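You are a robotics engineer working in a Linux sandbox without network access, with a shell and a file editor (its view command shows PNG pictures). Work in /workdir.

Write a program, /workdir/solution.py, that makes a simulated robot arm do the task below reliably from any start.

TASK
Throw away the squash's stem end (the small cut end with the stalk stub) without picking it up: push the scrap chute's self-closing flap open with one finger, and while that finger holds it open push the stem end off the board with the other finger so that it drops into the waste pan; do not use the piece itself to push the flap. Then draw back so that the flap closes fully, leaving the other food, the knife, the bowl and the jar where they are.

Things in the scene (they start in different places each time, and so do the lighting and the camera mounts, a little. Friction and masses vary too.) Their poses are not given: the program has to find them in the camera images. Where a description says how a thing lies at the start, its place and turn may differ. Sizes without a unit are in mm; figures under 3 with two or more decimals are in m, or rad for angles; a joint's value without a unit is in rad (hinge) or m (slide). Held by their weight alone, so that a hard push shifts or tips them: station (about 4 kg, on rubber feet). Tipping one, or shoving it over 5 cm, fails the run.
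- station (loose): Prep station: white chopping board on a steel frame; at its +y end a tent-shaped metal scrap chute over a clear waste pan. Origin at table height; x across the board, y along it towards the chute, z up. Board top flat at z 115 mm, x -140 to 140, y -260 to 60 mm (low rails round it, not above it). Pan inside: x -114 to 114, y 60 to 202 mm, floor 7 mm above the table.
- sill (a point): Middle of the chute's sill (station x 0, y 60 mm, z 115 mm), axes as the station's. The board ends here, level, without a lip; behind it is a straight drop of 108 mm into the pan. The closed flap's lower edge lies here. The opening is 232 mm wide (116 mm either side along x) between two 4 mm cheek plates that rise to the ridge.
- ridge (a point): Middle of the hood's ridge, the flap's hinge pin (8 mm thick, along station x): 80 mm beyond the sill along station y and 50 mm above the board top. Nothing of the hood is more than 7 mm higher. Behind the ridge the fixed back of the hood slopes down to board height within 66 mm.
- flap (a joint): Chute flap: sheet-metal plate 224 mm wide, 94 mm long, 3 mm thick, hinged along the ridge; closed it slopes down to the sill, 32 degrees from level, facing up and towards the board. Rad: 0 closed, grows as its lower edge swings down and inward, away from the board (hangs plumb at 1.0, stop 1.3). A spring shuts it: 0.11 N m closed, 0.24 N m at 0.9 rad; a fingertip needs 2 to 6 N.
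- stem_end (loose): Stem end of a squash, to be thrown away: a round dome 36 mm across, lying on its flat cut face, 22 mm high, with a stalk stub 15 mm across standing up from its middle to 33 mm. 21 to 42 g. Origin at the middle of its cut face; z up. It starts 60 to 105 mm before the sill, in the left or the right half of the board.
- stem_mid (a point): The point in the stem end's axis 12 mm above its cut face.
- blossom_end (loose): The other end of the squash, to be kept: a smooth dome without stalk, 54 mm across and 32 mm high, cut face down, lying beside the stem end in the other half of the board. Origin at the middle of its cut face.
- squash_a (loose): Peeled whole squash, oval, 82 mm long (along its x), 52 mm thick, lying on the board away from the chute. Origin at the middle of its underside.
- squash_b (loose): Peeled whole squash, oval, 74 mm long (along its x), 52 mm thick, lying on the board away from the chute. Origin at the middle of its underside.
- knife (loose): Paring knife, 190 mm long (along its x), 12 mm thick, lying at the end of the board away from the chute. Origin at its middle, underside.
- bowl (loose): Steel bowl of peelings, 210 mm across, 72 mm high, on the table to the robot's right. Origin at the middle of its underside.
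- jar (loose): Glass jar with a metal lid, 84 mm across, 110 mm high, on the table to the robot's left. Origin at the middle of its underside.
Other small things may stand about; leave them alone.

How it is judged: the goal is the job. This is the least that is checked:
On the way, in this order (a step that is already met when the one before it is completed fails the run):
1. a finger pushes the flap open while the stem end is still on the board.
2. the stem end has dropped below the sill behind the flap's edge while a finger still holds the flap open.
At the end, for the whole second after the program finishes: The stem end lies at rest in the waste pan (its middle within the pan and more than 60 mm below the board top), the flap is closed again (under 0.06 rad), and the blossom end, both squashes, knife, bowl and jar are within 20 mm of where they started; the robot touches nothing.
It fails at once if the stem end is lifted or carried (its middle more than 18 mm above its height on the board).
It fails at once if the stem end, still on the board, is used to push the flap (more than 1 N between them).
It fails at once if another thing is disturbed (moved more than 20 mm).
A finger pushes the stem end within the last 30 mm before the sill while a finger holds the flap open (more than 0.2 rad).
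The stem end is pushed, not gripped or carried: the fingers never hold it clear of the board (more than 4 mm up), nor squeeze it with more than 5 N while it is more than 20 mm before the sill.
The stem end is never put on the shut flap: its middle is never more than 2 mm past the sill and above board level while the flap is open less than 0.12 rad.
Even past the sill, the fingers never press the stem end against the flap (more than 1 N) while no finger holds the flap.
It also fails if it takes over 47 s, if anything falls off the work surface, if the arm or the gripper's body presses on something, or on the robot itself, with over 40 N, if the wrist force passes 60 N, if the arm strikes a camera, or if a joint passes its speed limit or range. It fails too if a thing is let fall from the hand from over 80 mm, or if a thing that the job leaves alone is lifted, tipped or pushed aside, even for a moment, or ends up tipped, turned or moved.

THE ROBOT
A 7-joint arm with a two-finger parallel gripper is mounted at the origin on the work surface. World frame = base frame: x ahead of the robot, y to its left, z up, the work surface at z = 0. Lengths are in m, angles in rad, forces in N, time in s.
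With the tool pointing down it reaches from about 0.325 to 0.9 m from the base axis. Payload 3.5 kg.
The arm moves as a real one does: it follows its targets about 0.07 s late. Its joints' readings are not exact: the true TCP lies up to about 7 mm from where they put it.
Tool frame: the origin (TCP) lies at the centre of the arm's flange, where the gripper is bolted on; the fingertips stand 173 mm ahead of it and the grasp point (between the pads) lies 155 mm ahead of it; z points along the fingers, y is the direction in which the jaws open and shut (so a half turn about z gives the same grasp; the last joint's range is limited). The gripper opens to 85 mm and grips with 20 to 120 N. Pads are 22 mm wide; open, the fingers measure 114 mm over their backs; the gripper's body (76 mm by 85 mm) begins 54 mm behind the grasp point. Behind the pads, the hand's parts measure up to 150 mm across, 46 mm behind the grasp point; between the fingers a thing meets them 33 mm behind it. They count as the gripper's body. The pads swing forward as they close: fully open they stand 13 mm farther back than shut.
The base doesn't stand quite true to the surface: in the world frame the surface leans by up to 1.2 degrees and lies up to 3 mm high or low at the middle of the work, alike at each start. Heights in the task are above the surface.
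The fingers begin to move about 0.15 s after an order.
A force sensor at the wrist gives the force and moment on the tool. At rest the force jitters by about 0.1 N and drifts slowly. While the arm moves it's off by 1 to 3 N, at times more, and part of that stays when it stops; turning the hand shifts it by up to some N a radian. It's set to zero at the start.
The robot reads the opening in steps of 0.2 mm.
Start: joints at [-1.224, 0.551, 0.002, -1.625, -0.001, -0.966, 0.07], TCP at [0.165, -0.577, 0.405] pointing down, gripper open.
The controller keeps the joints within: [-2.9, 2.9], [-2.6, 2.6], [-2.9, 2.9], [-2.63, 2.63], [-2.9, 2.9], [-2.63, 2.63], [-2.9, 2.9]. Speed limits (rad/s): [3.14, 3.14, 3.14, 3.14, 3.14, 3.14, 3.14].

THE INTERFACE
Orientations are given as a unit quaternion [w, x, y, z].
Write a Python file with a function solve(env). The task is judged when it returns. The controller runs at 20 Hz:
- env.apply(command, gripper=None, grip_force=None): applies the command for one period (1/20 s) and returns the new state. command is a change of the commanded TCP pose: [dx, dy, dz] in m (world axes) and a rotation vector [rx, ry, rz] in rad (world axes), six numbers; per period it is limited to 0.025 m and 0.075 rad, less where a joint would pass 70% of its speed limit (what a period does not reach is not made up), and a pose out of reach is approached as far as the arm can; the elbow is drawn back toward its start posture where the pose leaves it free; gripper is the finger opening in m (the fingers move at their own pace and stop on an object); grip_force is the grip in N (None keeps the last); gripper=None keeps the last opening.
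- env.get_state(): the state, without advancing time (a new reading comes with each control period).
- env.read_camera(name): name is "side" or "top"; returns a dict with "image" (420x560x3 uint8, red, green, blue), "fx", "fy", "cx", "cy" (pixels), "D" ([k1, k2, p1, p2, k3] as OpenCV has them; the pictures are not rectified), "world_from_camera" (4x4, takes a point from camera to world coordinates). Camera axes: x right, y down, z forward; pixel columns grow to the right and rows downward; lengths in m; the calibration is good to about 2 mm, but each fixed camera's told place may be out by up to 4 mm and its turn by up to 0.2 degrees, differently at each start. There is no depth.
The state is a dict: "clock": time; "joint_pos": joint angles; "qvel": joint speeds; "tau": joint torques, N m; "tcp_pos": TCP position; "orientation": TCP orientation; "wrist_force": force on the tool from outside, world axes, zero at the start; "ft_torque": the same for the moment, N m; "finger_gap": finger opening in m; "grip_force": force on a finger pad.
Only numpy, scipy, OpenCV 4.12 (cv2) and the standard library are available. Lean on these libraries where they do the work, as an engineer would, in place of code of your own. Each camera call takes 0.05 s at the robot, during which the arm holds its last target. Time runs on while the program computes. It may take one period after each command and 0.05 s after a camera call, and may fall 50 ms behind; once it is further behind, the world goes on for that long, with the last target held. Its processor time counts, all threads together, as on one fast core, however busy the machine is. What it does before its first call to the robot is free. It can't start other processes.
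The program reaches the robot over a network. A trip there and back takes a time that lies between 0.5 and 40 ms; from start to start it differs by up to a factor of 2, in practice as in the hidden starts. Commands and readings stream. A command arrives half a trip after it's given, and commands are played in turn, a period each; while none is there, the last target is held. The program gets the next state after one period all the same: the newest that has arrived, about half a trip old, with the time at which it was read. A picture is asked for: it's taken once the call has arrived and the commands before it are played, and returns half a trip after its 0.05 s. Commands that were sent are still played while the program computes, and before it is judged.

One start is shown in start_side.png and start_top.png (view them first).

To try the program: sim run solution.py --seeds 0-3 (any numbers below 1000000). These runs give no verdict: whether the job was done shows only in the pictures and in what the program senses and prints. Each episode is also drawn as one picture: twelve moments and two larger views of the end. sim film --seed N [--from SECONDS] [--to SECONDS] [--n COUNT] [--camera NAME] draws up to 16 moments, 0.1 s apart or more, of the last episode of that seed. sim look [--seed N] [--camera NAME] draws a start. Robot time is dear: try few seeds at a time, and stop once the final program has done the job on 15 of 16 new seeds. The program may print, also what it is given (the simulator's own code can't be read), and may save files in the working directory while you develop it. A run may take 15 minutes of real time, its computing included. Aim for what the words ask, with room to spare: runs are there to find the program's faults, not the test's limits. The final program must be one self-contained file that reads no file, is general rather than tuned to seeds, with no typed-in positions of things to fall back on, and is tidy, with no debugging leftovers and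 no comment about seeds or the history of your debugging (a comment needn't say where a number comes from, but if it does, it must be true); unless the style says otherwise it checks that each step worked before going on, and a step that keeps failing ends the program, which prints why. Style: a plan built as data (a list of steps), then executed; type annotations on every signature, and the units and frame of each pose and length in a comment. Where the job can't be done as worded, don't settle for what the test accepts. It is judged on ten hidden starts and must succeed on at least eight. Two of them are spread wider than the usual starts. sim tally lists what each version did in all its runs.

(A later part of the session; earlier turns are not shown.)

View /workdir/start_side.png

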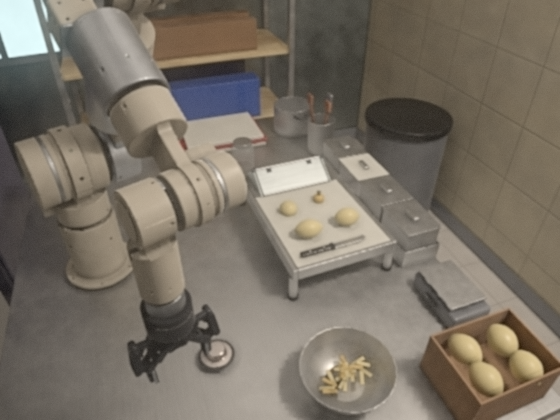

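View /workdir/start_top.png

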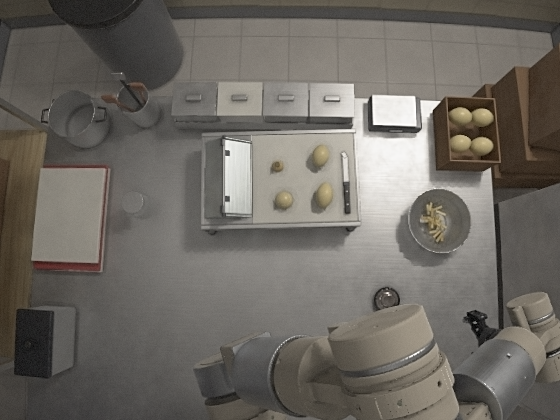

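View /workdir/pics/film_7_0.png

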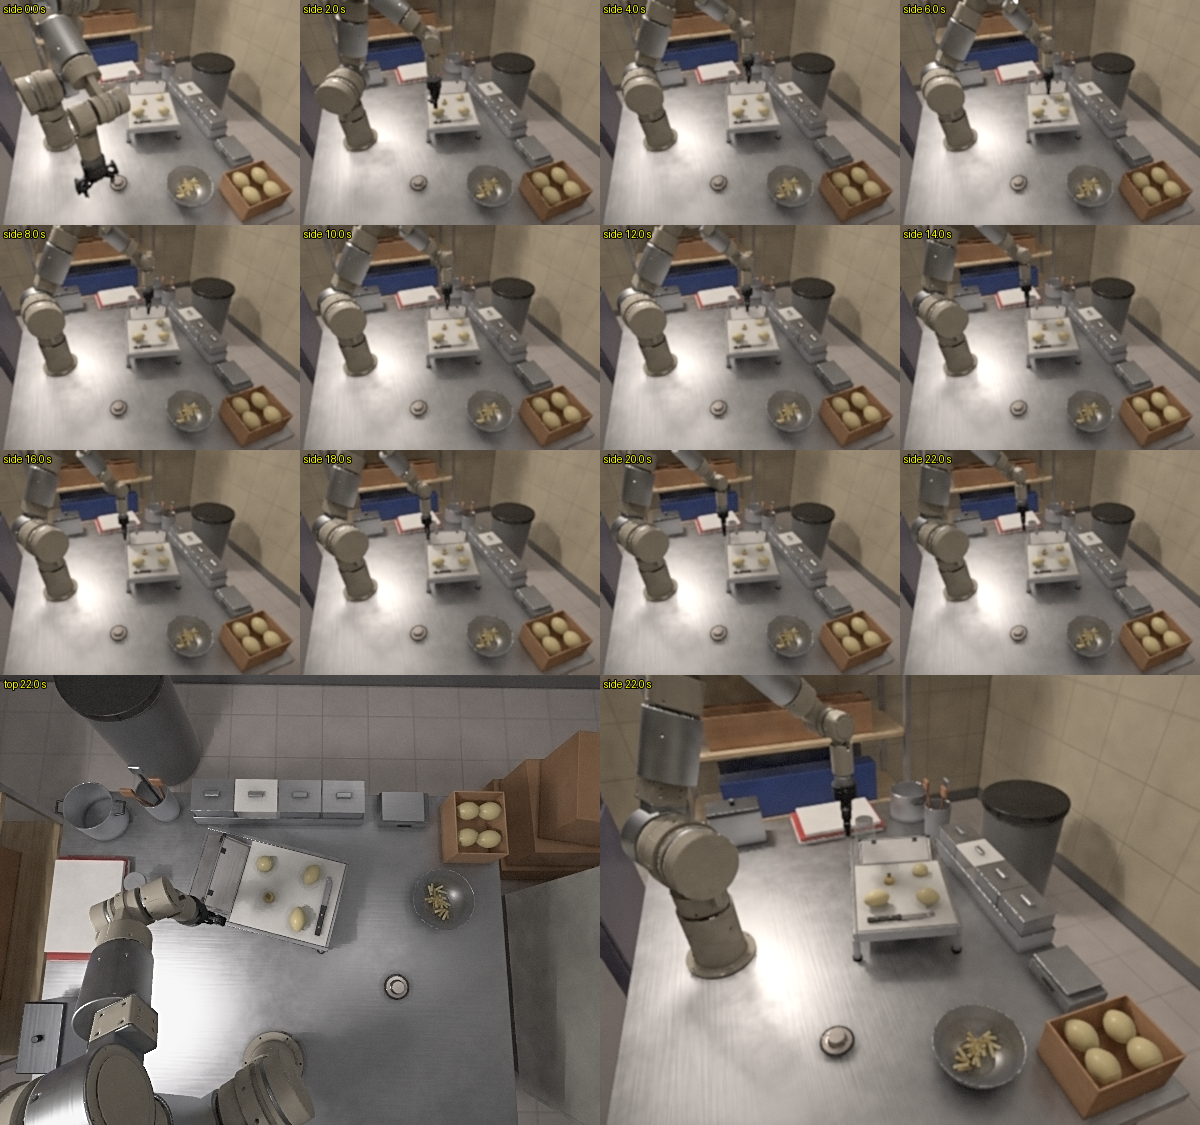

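```bash
cd /workdir; cat > solution.py <<'E'
"""Push a squash's stem end down the scrap chute while the other finger holds the flap open.

The top camera finds the station and the food. Three light touches (board, flap, cheek plate)
then take the camera's and the arm's errors out of the station's position. The open hand
straddles the stem end: its front finger opens the flap, its rear finger pushes the piece.

Units are m, rad, N and s throughout. Frames:
  world  the robot's base frame.
  sill   origin at the middle of the sill; x across the board, y towards the chute, z up.
  tool   origin at the flange; z along the fingers, y along the jaws' travel.
"""
from dataclasses import astuple, dataclass, replace
from typing import Any, Callable, Optional, Union

import cv2
import numpy as np
from scipy import ndimage, optimize
from scipy.spatial.transform import Rotation

Array = np.ndarray
Shot = dict[str, Any]  # a picture with its calibration, as env.read_camera gives it
Area = tuple[float, float, float, float]  # x from, x to, y from, y to; m

# The station; m, sill frame unless noted.
BOARD_HEIGHT = 0.115  # above the table
BOARD_HALF_WIDTH = 0.140
BOARD_LENGTH = 0.320
RIDGE_Y, RIDGE_Z = 0.080, 0.050
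CHEEK_OUTER_X = 0.120
FLAP_THICKNESS = 0.003
FLAP_SLOPE = float(np.arctan2(RIDGE_Z, RIDGE_Y))  # rad from level, closed

# The food; sizes in m.
STEM_RADIUS, STEM_DOME_HEIGHT = 0.018, 0.022
SQUASH_RADIUS = 0.026

# The gripper; sizes in m.
MAX_GAP = 0.085
TIP_REACH_SHUT = 0.173  # flange to fingertips, along tool z
LINK_LENGTH, LINK_OFFSET = 0.0575, 0.0057  # the link on which a pad swings; its sideways offset shut
PAD_THICKNESS, PAD_HALF_WIDTH = 0.008, 0.011
GRIP_FORCE = 20.0  # N

# The push; m, sill frame.
TRAVEL_Z = 0.075  # fingertip height that clears the food and the hood
PUSH_Z = 0.004  # fingertip height while pushing
LANE_MAX_X = 0.078  # the piece crosses the sill no farther than this from its middle
WAIT_Y = -0.036  # where the piece waits while the flap is opened
STRADDLE_GAP = 0.054
STRADDLE_ROOM = 0.006  # between the rear pad and the piece on the way down

PERIOD = 0.05  # s
TIME_LIMIT = 47.0  # s
FORCE_LIMIT = 25.0  # N at the wrist; more than this stops a move


class StepFailed(Exception):
    """A step did not do what it should; the message says why."""


# ---------------------------------------------------------------- seeing

@dataclass(frozen=True)
class Piece:
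    """A piece of food as the top camera sees it against the board."""
    centre: Array  # x, y; m, sill frame
    outline: Array  # rows of x, y; m, sill frame
    radius: float  # m, of a disc with the same area


def take_shot(env: Any, camera: str, count: int = 2) -> Shot:
    """Average a few pictures to thin out their noise."""
    shots = [env.read_camera(camera) for _ in range(count)]
    return dict(shots[0], image=np.mean([s["image"] for s in shots], axis=0, dtype=np.float32))


def level_frame(x: float, y: float, z: float, yaw: float) -> Array:
    """4x4 pose at x, y, z (m), turned by yaw (rad) about its parent frame's z."""
    frame = np.eye(4)
    frame[:3, :3] = Rotation.from_euler("z", yaw).as_matrix()
    frame[:3, 3] = x, y, z
    return frame


def plan_view(shot: Shot, frame: Array, area: Area, cell: float) -> Array:
    """Resample a picture on the xy plane of frame (4x4, world): columns x, rows y, cell m each."""
    x0, x1, y0, y1 = area
    lens = np.array([[shot["fx"], 0, shot["cx"]], [0, shot["fy"], shot["cy"]], [0, 0, 1]])
    camera_from_plane = (np.linalg.inv(shot["world_from_camera"]) @ frame)[:3, [0, 1, 3]]
    camera_from_cell = camera_from_plane @ np.array([[cell, 0, x0], [0, cell, y0], [0, 0, 1]])
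    size = (round((x1 - x0) / cell) + 1, round((y1 - y0) / cell) + 1)
    maps = cv2.initUndistortRectifyMap(lens, np.asarray(shot["D"]), np.linalg.inv(camera_from_cell),
                                       np.eye(3), size, cv2.CV_32FC1)
    return cv2.remap(shot["image"], *maps, cv2.INTER_LINEAR, borderMode=cv2.BORDER_REPLICATE)


def log_grey(shot: Shot) -> Shot:
    """Log brightness, in which contrast does not depend on the strength of the light."""
    return dict(shot, image=np.log(cv2.GaussianBlur(shot["image"].mean(axis=2), (0, 0), 0.5) + 10))


def search_board(grey: Shot) -> Array:
    """Pose (4x4, world) of the middle of the board-sized bright rectangle in the arm's reach."""
    cell, span, mid_reach = 0.004, 0.5, 0.6  # m; the search is centred at world x = mid_reach
    full_edge = 0.04  # log brightness per cell that counts as a clear edge
    nx, ny = round(BOARD_HALF_WIDTH / cell), round(BOARD_LENGTH / 2 / cell)
    best_score, best = 0.0, np.eye(4)
    for yaw in np.radians(np.arange(-90, 90, 1.5)):
        frame = level_frame(mid_reach, 0, BOARD_HEIGHT, yaw)
        slopes = np.gradient(plan_view(grey, frame, (-span, span, -span, span), cell))
        edges = [np.roll(cv2.blur(np.clip(sign * slopes[axis] / full_edge, 0, 1), box), sign * half, axis)
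                 for axis, half, box in ((0, ny, (2 * nx + 1, 1)), (1, nx, (1, 2 * ny + 1)))
                 for sign in (1, -1)]
        _, score, _, (column, row) = cv2.minMaxLoc(sum(edges) / 4)
        if score > best_score:
            best_score, best = score, frame @ level_frame(column * cell - span, row * cell - span, 0, 0)
    if best_score < 0.7:
        raise StepFailed(f"no board in view (best outline match {best_score:.2f})")
    return best


def refine_board(grey: Shot, middle: Array) -> Array:
    """Fit the board's pose (4x4, world) to its four edges, to a fraction of a pixel."""
    cell, band, stretch = 0.0005, 0.006, 0.020  # m
    sides = ((BOARD_HALF_WIDTH, BOARD_LENGTH / 2), (BOARD_LENGTH / 2, BOARD_HALF_WIDTH)) * 2
    rows, offsets = [], []
    for index, (distance, half) in enumerate(sides):
        turn = index * np.pi / 2
        strip = plan_view(grey, middle @ level_frame(0, 0, 0, turn),
                          (distance - band, distance + band, -half, half), cell)
        slope = ndimage.gaussian_filter(strip, (stretch / cell / 3, 2), order=(0, 1), mode="nearest")
        for along in np.arange(-half + stretch / 2, half, stretch):
            rows.append([np.cos(turn), np.sin(turn), -along, 1.0])
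            offsets.append(slope[round((along + half) / cell)].argmin() * cell - band)
    dx, dy, yaw, _ = optimize.least_squares(lambda shift: np.array(rows) @ shift - offsets, np.zeros(4),
                                            loss="soft_l1", f_scale=0.001).x
    return middle @ level_frame(dx, dy, 0, yaw)


def yellowness(view: Array) -> Array:
    """How much yellower each cell is than the typical one; food reaches 0.3 and more."""
    tint = np.log((view[..., :2].mean(axis=2) + 10) / (view[..., 2] + 10))
    return tint - np.median(tint)


def find_food(shot: Shot, sill: Array) -> list[Piece]:
    """The food on the board and on the flap, smallest first. sill: 4x4, world."""
    cell = 0.001  # m
    corner = np.array([-BOARD_HALF_WIDTH, -BOARD_LENGTH])
    view = plan_view(shot, sill, (corner[0], BOARD_HALF_WIDTH, corner[1], RIDGE_Y / 2), cell)
    mask = cv2.morphologyEx((yellowness(view) > 0.17).astype(np.uint8), cv2.MORPH_OPEN,
                            cv2.getStructuringElement(cv2.MORPH_ELLIPSE, (7, 7)))
    pieces = []
    for contour in cv2.findContours(mask, cv2.RETR_EXTERNAL, cv2.CHAIN_APPROX_NONE)[0]:
        moments = cv2.moments(cv2.convexHull(contour))
        radius = float(np.sqrt(moments["m00"] / np.pi)) * cell
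        if radius > 0.6 * STEM_RADIUS:
            centre = np.array([moments["m10"], moments["m01"]]) / moments["m00"]
            pieces.append(Piece(corner + centre * cell, corner + contour[:, 0] * cell, radius))
    return sorted(pieces, key=lambda piece: piece.radius)


def is_stem_end(piece: Piece) -> bool:
    """The stem end is two thirds as wide as the next smallest piece."""
    return piece.radius < 1.3 * STEM_RADIUS


@dataclass(frozen=True)
class Scene:
    """What the top camera saw before the arm moved."""
    shot: Shot
    sill: Array  # 4x4, world, as the camera places it
    stem: Piece
    kept: list[Piece]


def survey(env: Any) -> Scene:
    """Find the station and the food; the chute is at the end nearer to the stem end."""
    shot = take_shot(env, "top", 3)
    grey = log_grey(shot)
    middle = refine_board(grey, refine_board(grey, search_board(grey)))
    for turn in (0.0, np.pi):
        sill = middle @ level_frame(0, 0, 0, turn) @ level_frame(0, BOARD_LENGTH / 2, 0, 0)
        food = [piece for piece in find_food(shot, sill) if piece.centre[1] < -STEM_RADIUS]
        if sum(map(is_stem_end, food)) == 1 and food[0].centre[1] > food[-1].centre[1]:
            return Scene(shot, sill, food[0], food[1:])
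    raise StepFailed("could not single out the stem end on the board")


# ---------------------------------------------------------------- moving

@dataclass(frozen=True)
class Hand:
    """A pose of the hand in the sill frame, told by its rear (pushing) fingertip."""
    x: float  # m; x, y is the point `lead` ahead of the rear pad's face
    y: float  # m
    z: float  # m, the rear fingertip's lowest edge
    gap: float = 0.0  # m between the pads
    tilt: float = 0.0  # rad, wrist leaning back from the chute
    heading: float = 0.0  # rad about z, from sill y to the direction rear finger -> front finger
    lead: float = 0.0  # m

    def flange(self) -> tuple[Array, Rotation]:
        """The tool's position (m) and orientation, sill frame."""
        heading = Rotation.from_euler("z", self.heading)
        turn = heading * Rotation.from_euler("x", np.pi + self.tilt)
        swing = np.sqrt(LINK_LENGTH ** 2 - (np.array([0, self.gap / 2]) - LINK_OFFSET) ** 2)
        reach = TIP_REACH_SHUT - swing[0] + swing[1]
        tip = np.array([self.x, self.y, self.z + PAD_THICKNESS * np.sin(self.tilt)])
        return tip - heading.apply([0, self.lead, 0]) - turn.apply([0, self.gap / 2, reach]), turn


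class Arm:
    """Drives the hand through poses given in the sill frame."""

    def __init__(self, env: Any, sill: Array) -> None:
        self.env = env
        self.state = env.get_state()
        self.origin = sill[:3, 3].copy()  # m, world; the touches correct it
        self.axes = Rotation.from_matrix(sill[:3, :3])  # world from sill
        self.target = self.measured()  # tool pose, world
        self.hand: Optional[Hand] = None  # the last pose commanded, once at the station
        self.force_zero = np.zeros(3)  # N, world

    def measured(self) -> tuple[Array, Rotation]:
        """The tool's position (m) and orientation as read, world frame."""
        return np.array(self.state["tcp_pos"]), Rotation.from_quat(np.roll(self.state["orientation"], -1))

    def force(self) -> Array:
        """Force on the tool since it last settled; N, sill frame."""
        return self.axes.inv().apply(self.state["wrist_force"] - self.force_zero)

    def in_world(self, hand: Hand) -> tuple[Array, Rotation]:
        """The tool's position (m) and orientation for a hand pose, world frame."""
        position, turn = hand.flange()
        return self.origin + self.axes.apply(position), self.axes * turn

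    def send(self, position: Array, turn: Rotation, gap: Optional[float]) -> None:
        """Command a tool pose (m, world) and an opening (m) for one period."""
        before = np.linalg.norm(self.force())
        change = np.r_[position - self.target[0], (turn * self.target[1].inv()).as_rotvec()]
        self.state = self.env.apply(change, gripper=gap, grip_force=GRIP_FORCE)
        self.target = position, turn
        after = np.linalg.norm(self.force())
        if after > FORCE_LIMIT >= before:
            raise StepFailed(f"the hand met something with {after:.0f} N")

    def rest(self, periods: int) -> Array:
        """Hold still; returns the mean force meanwhile (N, sill frame)."""
        forces = []
        for _ in range(periods):
            self.send(*self.target, None)
            forces.append(self.force())
        return np.mean(forces, axis=0)

    def settle(self) -> None:
        """In free air: trim away the arm's standing error and zero the force."""
        self.rest(3)
        forces = []
        for _ in range(6):
            position, turn = self.measured()
            error = np.r_[self.target[0] - position, (self.target[1] * turn.inv()).as_rotvec()]
            self.state = self.env.apply(0.25 * error)
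            forces.append(self.state["wrist_force"])
        self.force_zero = np.mean(forces, axis=0)

    def fly(self, position: Array, turn: Rotation, gap: float, seconds: float) -> None:
        """Move straight to a tool pose (m, world) with an opening of gap (m)."""
        start, start_turn = self.target
        swing = (turn * start_turn.inv()).as_rotvec()
        self.hand = None
        for share in ease(seconds):
            self.send(start + share * (position - start), Rotation.from_rotvec(share * swing) * start_turn, gap)

    def go(self, hand: Hand, gap: Optional[float] = None) -> None:
        """Command a hand pose, and an opening (m) if given, for one period."""
        self.hand = hand
        self.send(*self.in_world(hand), gap)

    def follow(self, path: tuple[Hand, ...], seconds: float) -> None:
        """Pass through poses without stopping. The jaws answer late, so they are ordered early."""
        knots = np.array([astuple(hand) for hand in (self.hand, *path)])
        times = np.linspace(0, 1, len(knots))
        poses = [Hand(*(np.interp(share, times, column) for column in knots.T)) for share in ease(seconds)]
        for index, hand in enumerate(poses):
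            self.go(hand, poses[min(index + 2, len(poses) - 1)].gap)


def ease(seconds: float) -> Array:
    """Share of a move done after each period, starting and stopping smoothly."""
    share = np.linspace(0, 1, round(seconds / PERIOD) + 1)[1:]
    return share * share * (3 - 2 * share)
E
cat > dev1.py <<'E'

import pickle
def feel(arm,d,L,th,v=.01):
    d=np.array(d,float);h0=arm.hand;hist=[arm.force()]*4
    for i in range(1,int(L/v*20)):
        p=d*v/20*i
        arm.go(replace(h0,x=h0.x+p[0],y=h0.y+p[1],z=h0.z+p[2]))
        if -(arm.force()-hist[-4])@d>th:break
        hist.append(arm.force())
    else: print('none')
    h=arm.hand
    return np.array([h.x,h.y,h.z])+arm.axes.inv().apply(arm.measured()[0]-arm.target[0])
def solve(env):
    np.set_printoptions(precision=1,suppress=True)
    sc=survey(env);arm=Arm(env,sc.sill);print(sc.stem.centre*1e3)
    h=Hand(0,-.025,.1);arm.fly(*arm.in_world(h),0,2.2);arm.hand=h
    Z=[]
    for x,y in((0,-.16),(-.1,-.025),(.1,-.025),(0,-.025)):
        arm.follow((Hand(x,y,.06),),.7);arm.follow((Hand(x,y,.009),),.5);arm.settle()
        p=feel(arm,(0,0,-1),.03,1.5);print('z',p*1e3);arm.follow((Hand(x,y,.06),),.5)
    arm.origin+=arm.axes.apply([0,0,p[2]])
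    for y in (.04,.02):
        arm.follow((Hand(0,y,.05),Hand(0,y,y*.625+.015)),.8);arm.settle()
        p=feel(arm,(0,0,-1),.03,1.);dy=p[1]+.008-(p[2]-.00177)/.625;print('flap',p*1e3,dy*1e3)
        arm.follow((Hand(0,y,.05),),.4)
    arm.origin+=arm.axes.apply([0,dy,0])
    arm.follow((Hand(0,.018,-.006),),1.2);arm.rest(4)
    print('sill (expect 8)',feel(arm,(0,-1,0),.02,2.)*1e3)
    arm.follow((Hand(0,.016,-.004),Hand(0,.016,.05)),.9)
    for y,g,t in((-.012,.046,0),(-.012,.060,8),(.01,.045,14),(.035,.028,24)):
        t=np.radians(t)
        arm.follow((Hand(y-.008,y*0+y-.008,.05,g,t).__class__(0,y-.008,.05,g,t),),.7);arm.settle()
        arm.follow((Hand(0,y-.008,.004,g,t),Hand(0,y,.004,g,t)),1.1);f=arm.rest(3);g0=arm.state['finger_gap']
        p=feel(arm,(0,1,0),.02,2.5,.014);print(y,g,t,'F',f,'gap',g0,arm.state['finger_gap'],'margin',(p[1]-y)*1e3,arm.force(),arm.state['clock'])
        arm.follow((Hand(0,y-.008,.004,g,t),Hand(0,y-.008,.05,g,t)),.8)
    print(arm.state['joint_pos'])
E
cat solution.py dev1.py > t2.py; sim run t2.py --seeds 1
```

```bash
cd /workdir; mkdir -p looks; for s in $(seq 10 59); do p=$(sim look --seed $s --camera top | awk '{print $2}'); cp $p looks/$s.png; done; ls looks | wc -l; python3 -c "
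import cv2;print(cv2.imread('looks/10.png').shape)"
```

```text
seed 1: ran (41.03 s, 0.12 s of it while the program computed)
  peaks (forces smoothed over 0.04 s; joint_speed as a share of its limit): {'wrist_N': 18.2, 'joint_speed': 0.36}
  printed:
    [-98.  -86.1]
    z [   0.  -159.7   -0.3]
    z [-99.9 -24.8  -0.5]
    z [100.3 -25.3   1.5]
    z [  0.1 -25.    0.5]
    flap [ 0.2 41.1 38.2] -9.068778747688834
    flap [ 0.4 20.5 25.2] -9.070913898867078
    sill (expect 8) [ 0.2  5.4 -5.8]
    -0.012 0.046 0.0 F [-0.4 -4.2 -0.6] gap 0.046104 0.045877999999999995 margin 9.785911447397735 [ 0.3 -8.2 -1.6] 25.7667
    none
    -0.012 0.06 0.13962634015954636 F [-0.1 -5.7 -1.3] gap 0.05989 0.05989 margin 14.700683552829059 [  1.2 -11.4  -8.1] 30.3167
    none
    0.01 0.045 0.24434609527920614 F [-0.2 -6.8 -1.9] gap 0.044974 0.044974 margin 13.381866535564242 [  1.5 -13.6 -11.7] 34.8667
    0.035 0.028 0.4188790204786391 F [-0.4 -7.7 -2.8] gap 0.028024 0.028024 margin 5.697670565707962 [ -0.2 -12.1  -7.4] 38.9167
    [-0.1  0.6  0.2 -1.7  0.4 -0.9 -0.4]
seed 1 drawn, picture: /workdir/pics/film_8_1.png
1 run
```

```text
50
(420, 560, 3)
```

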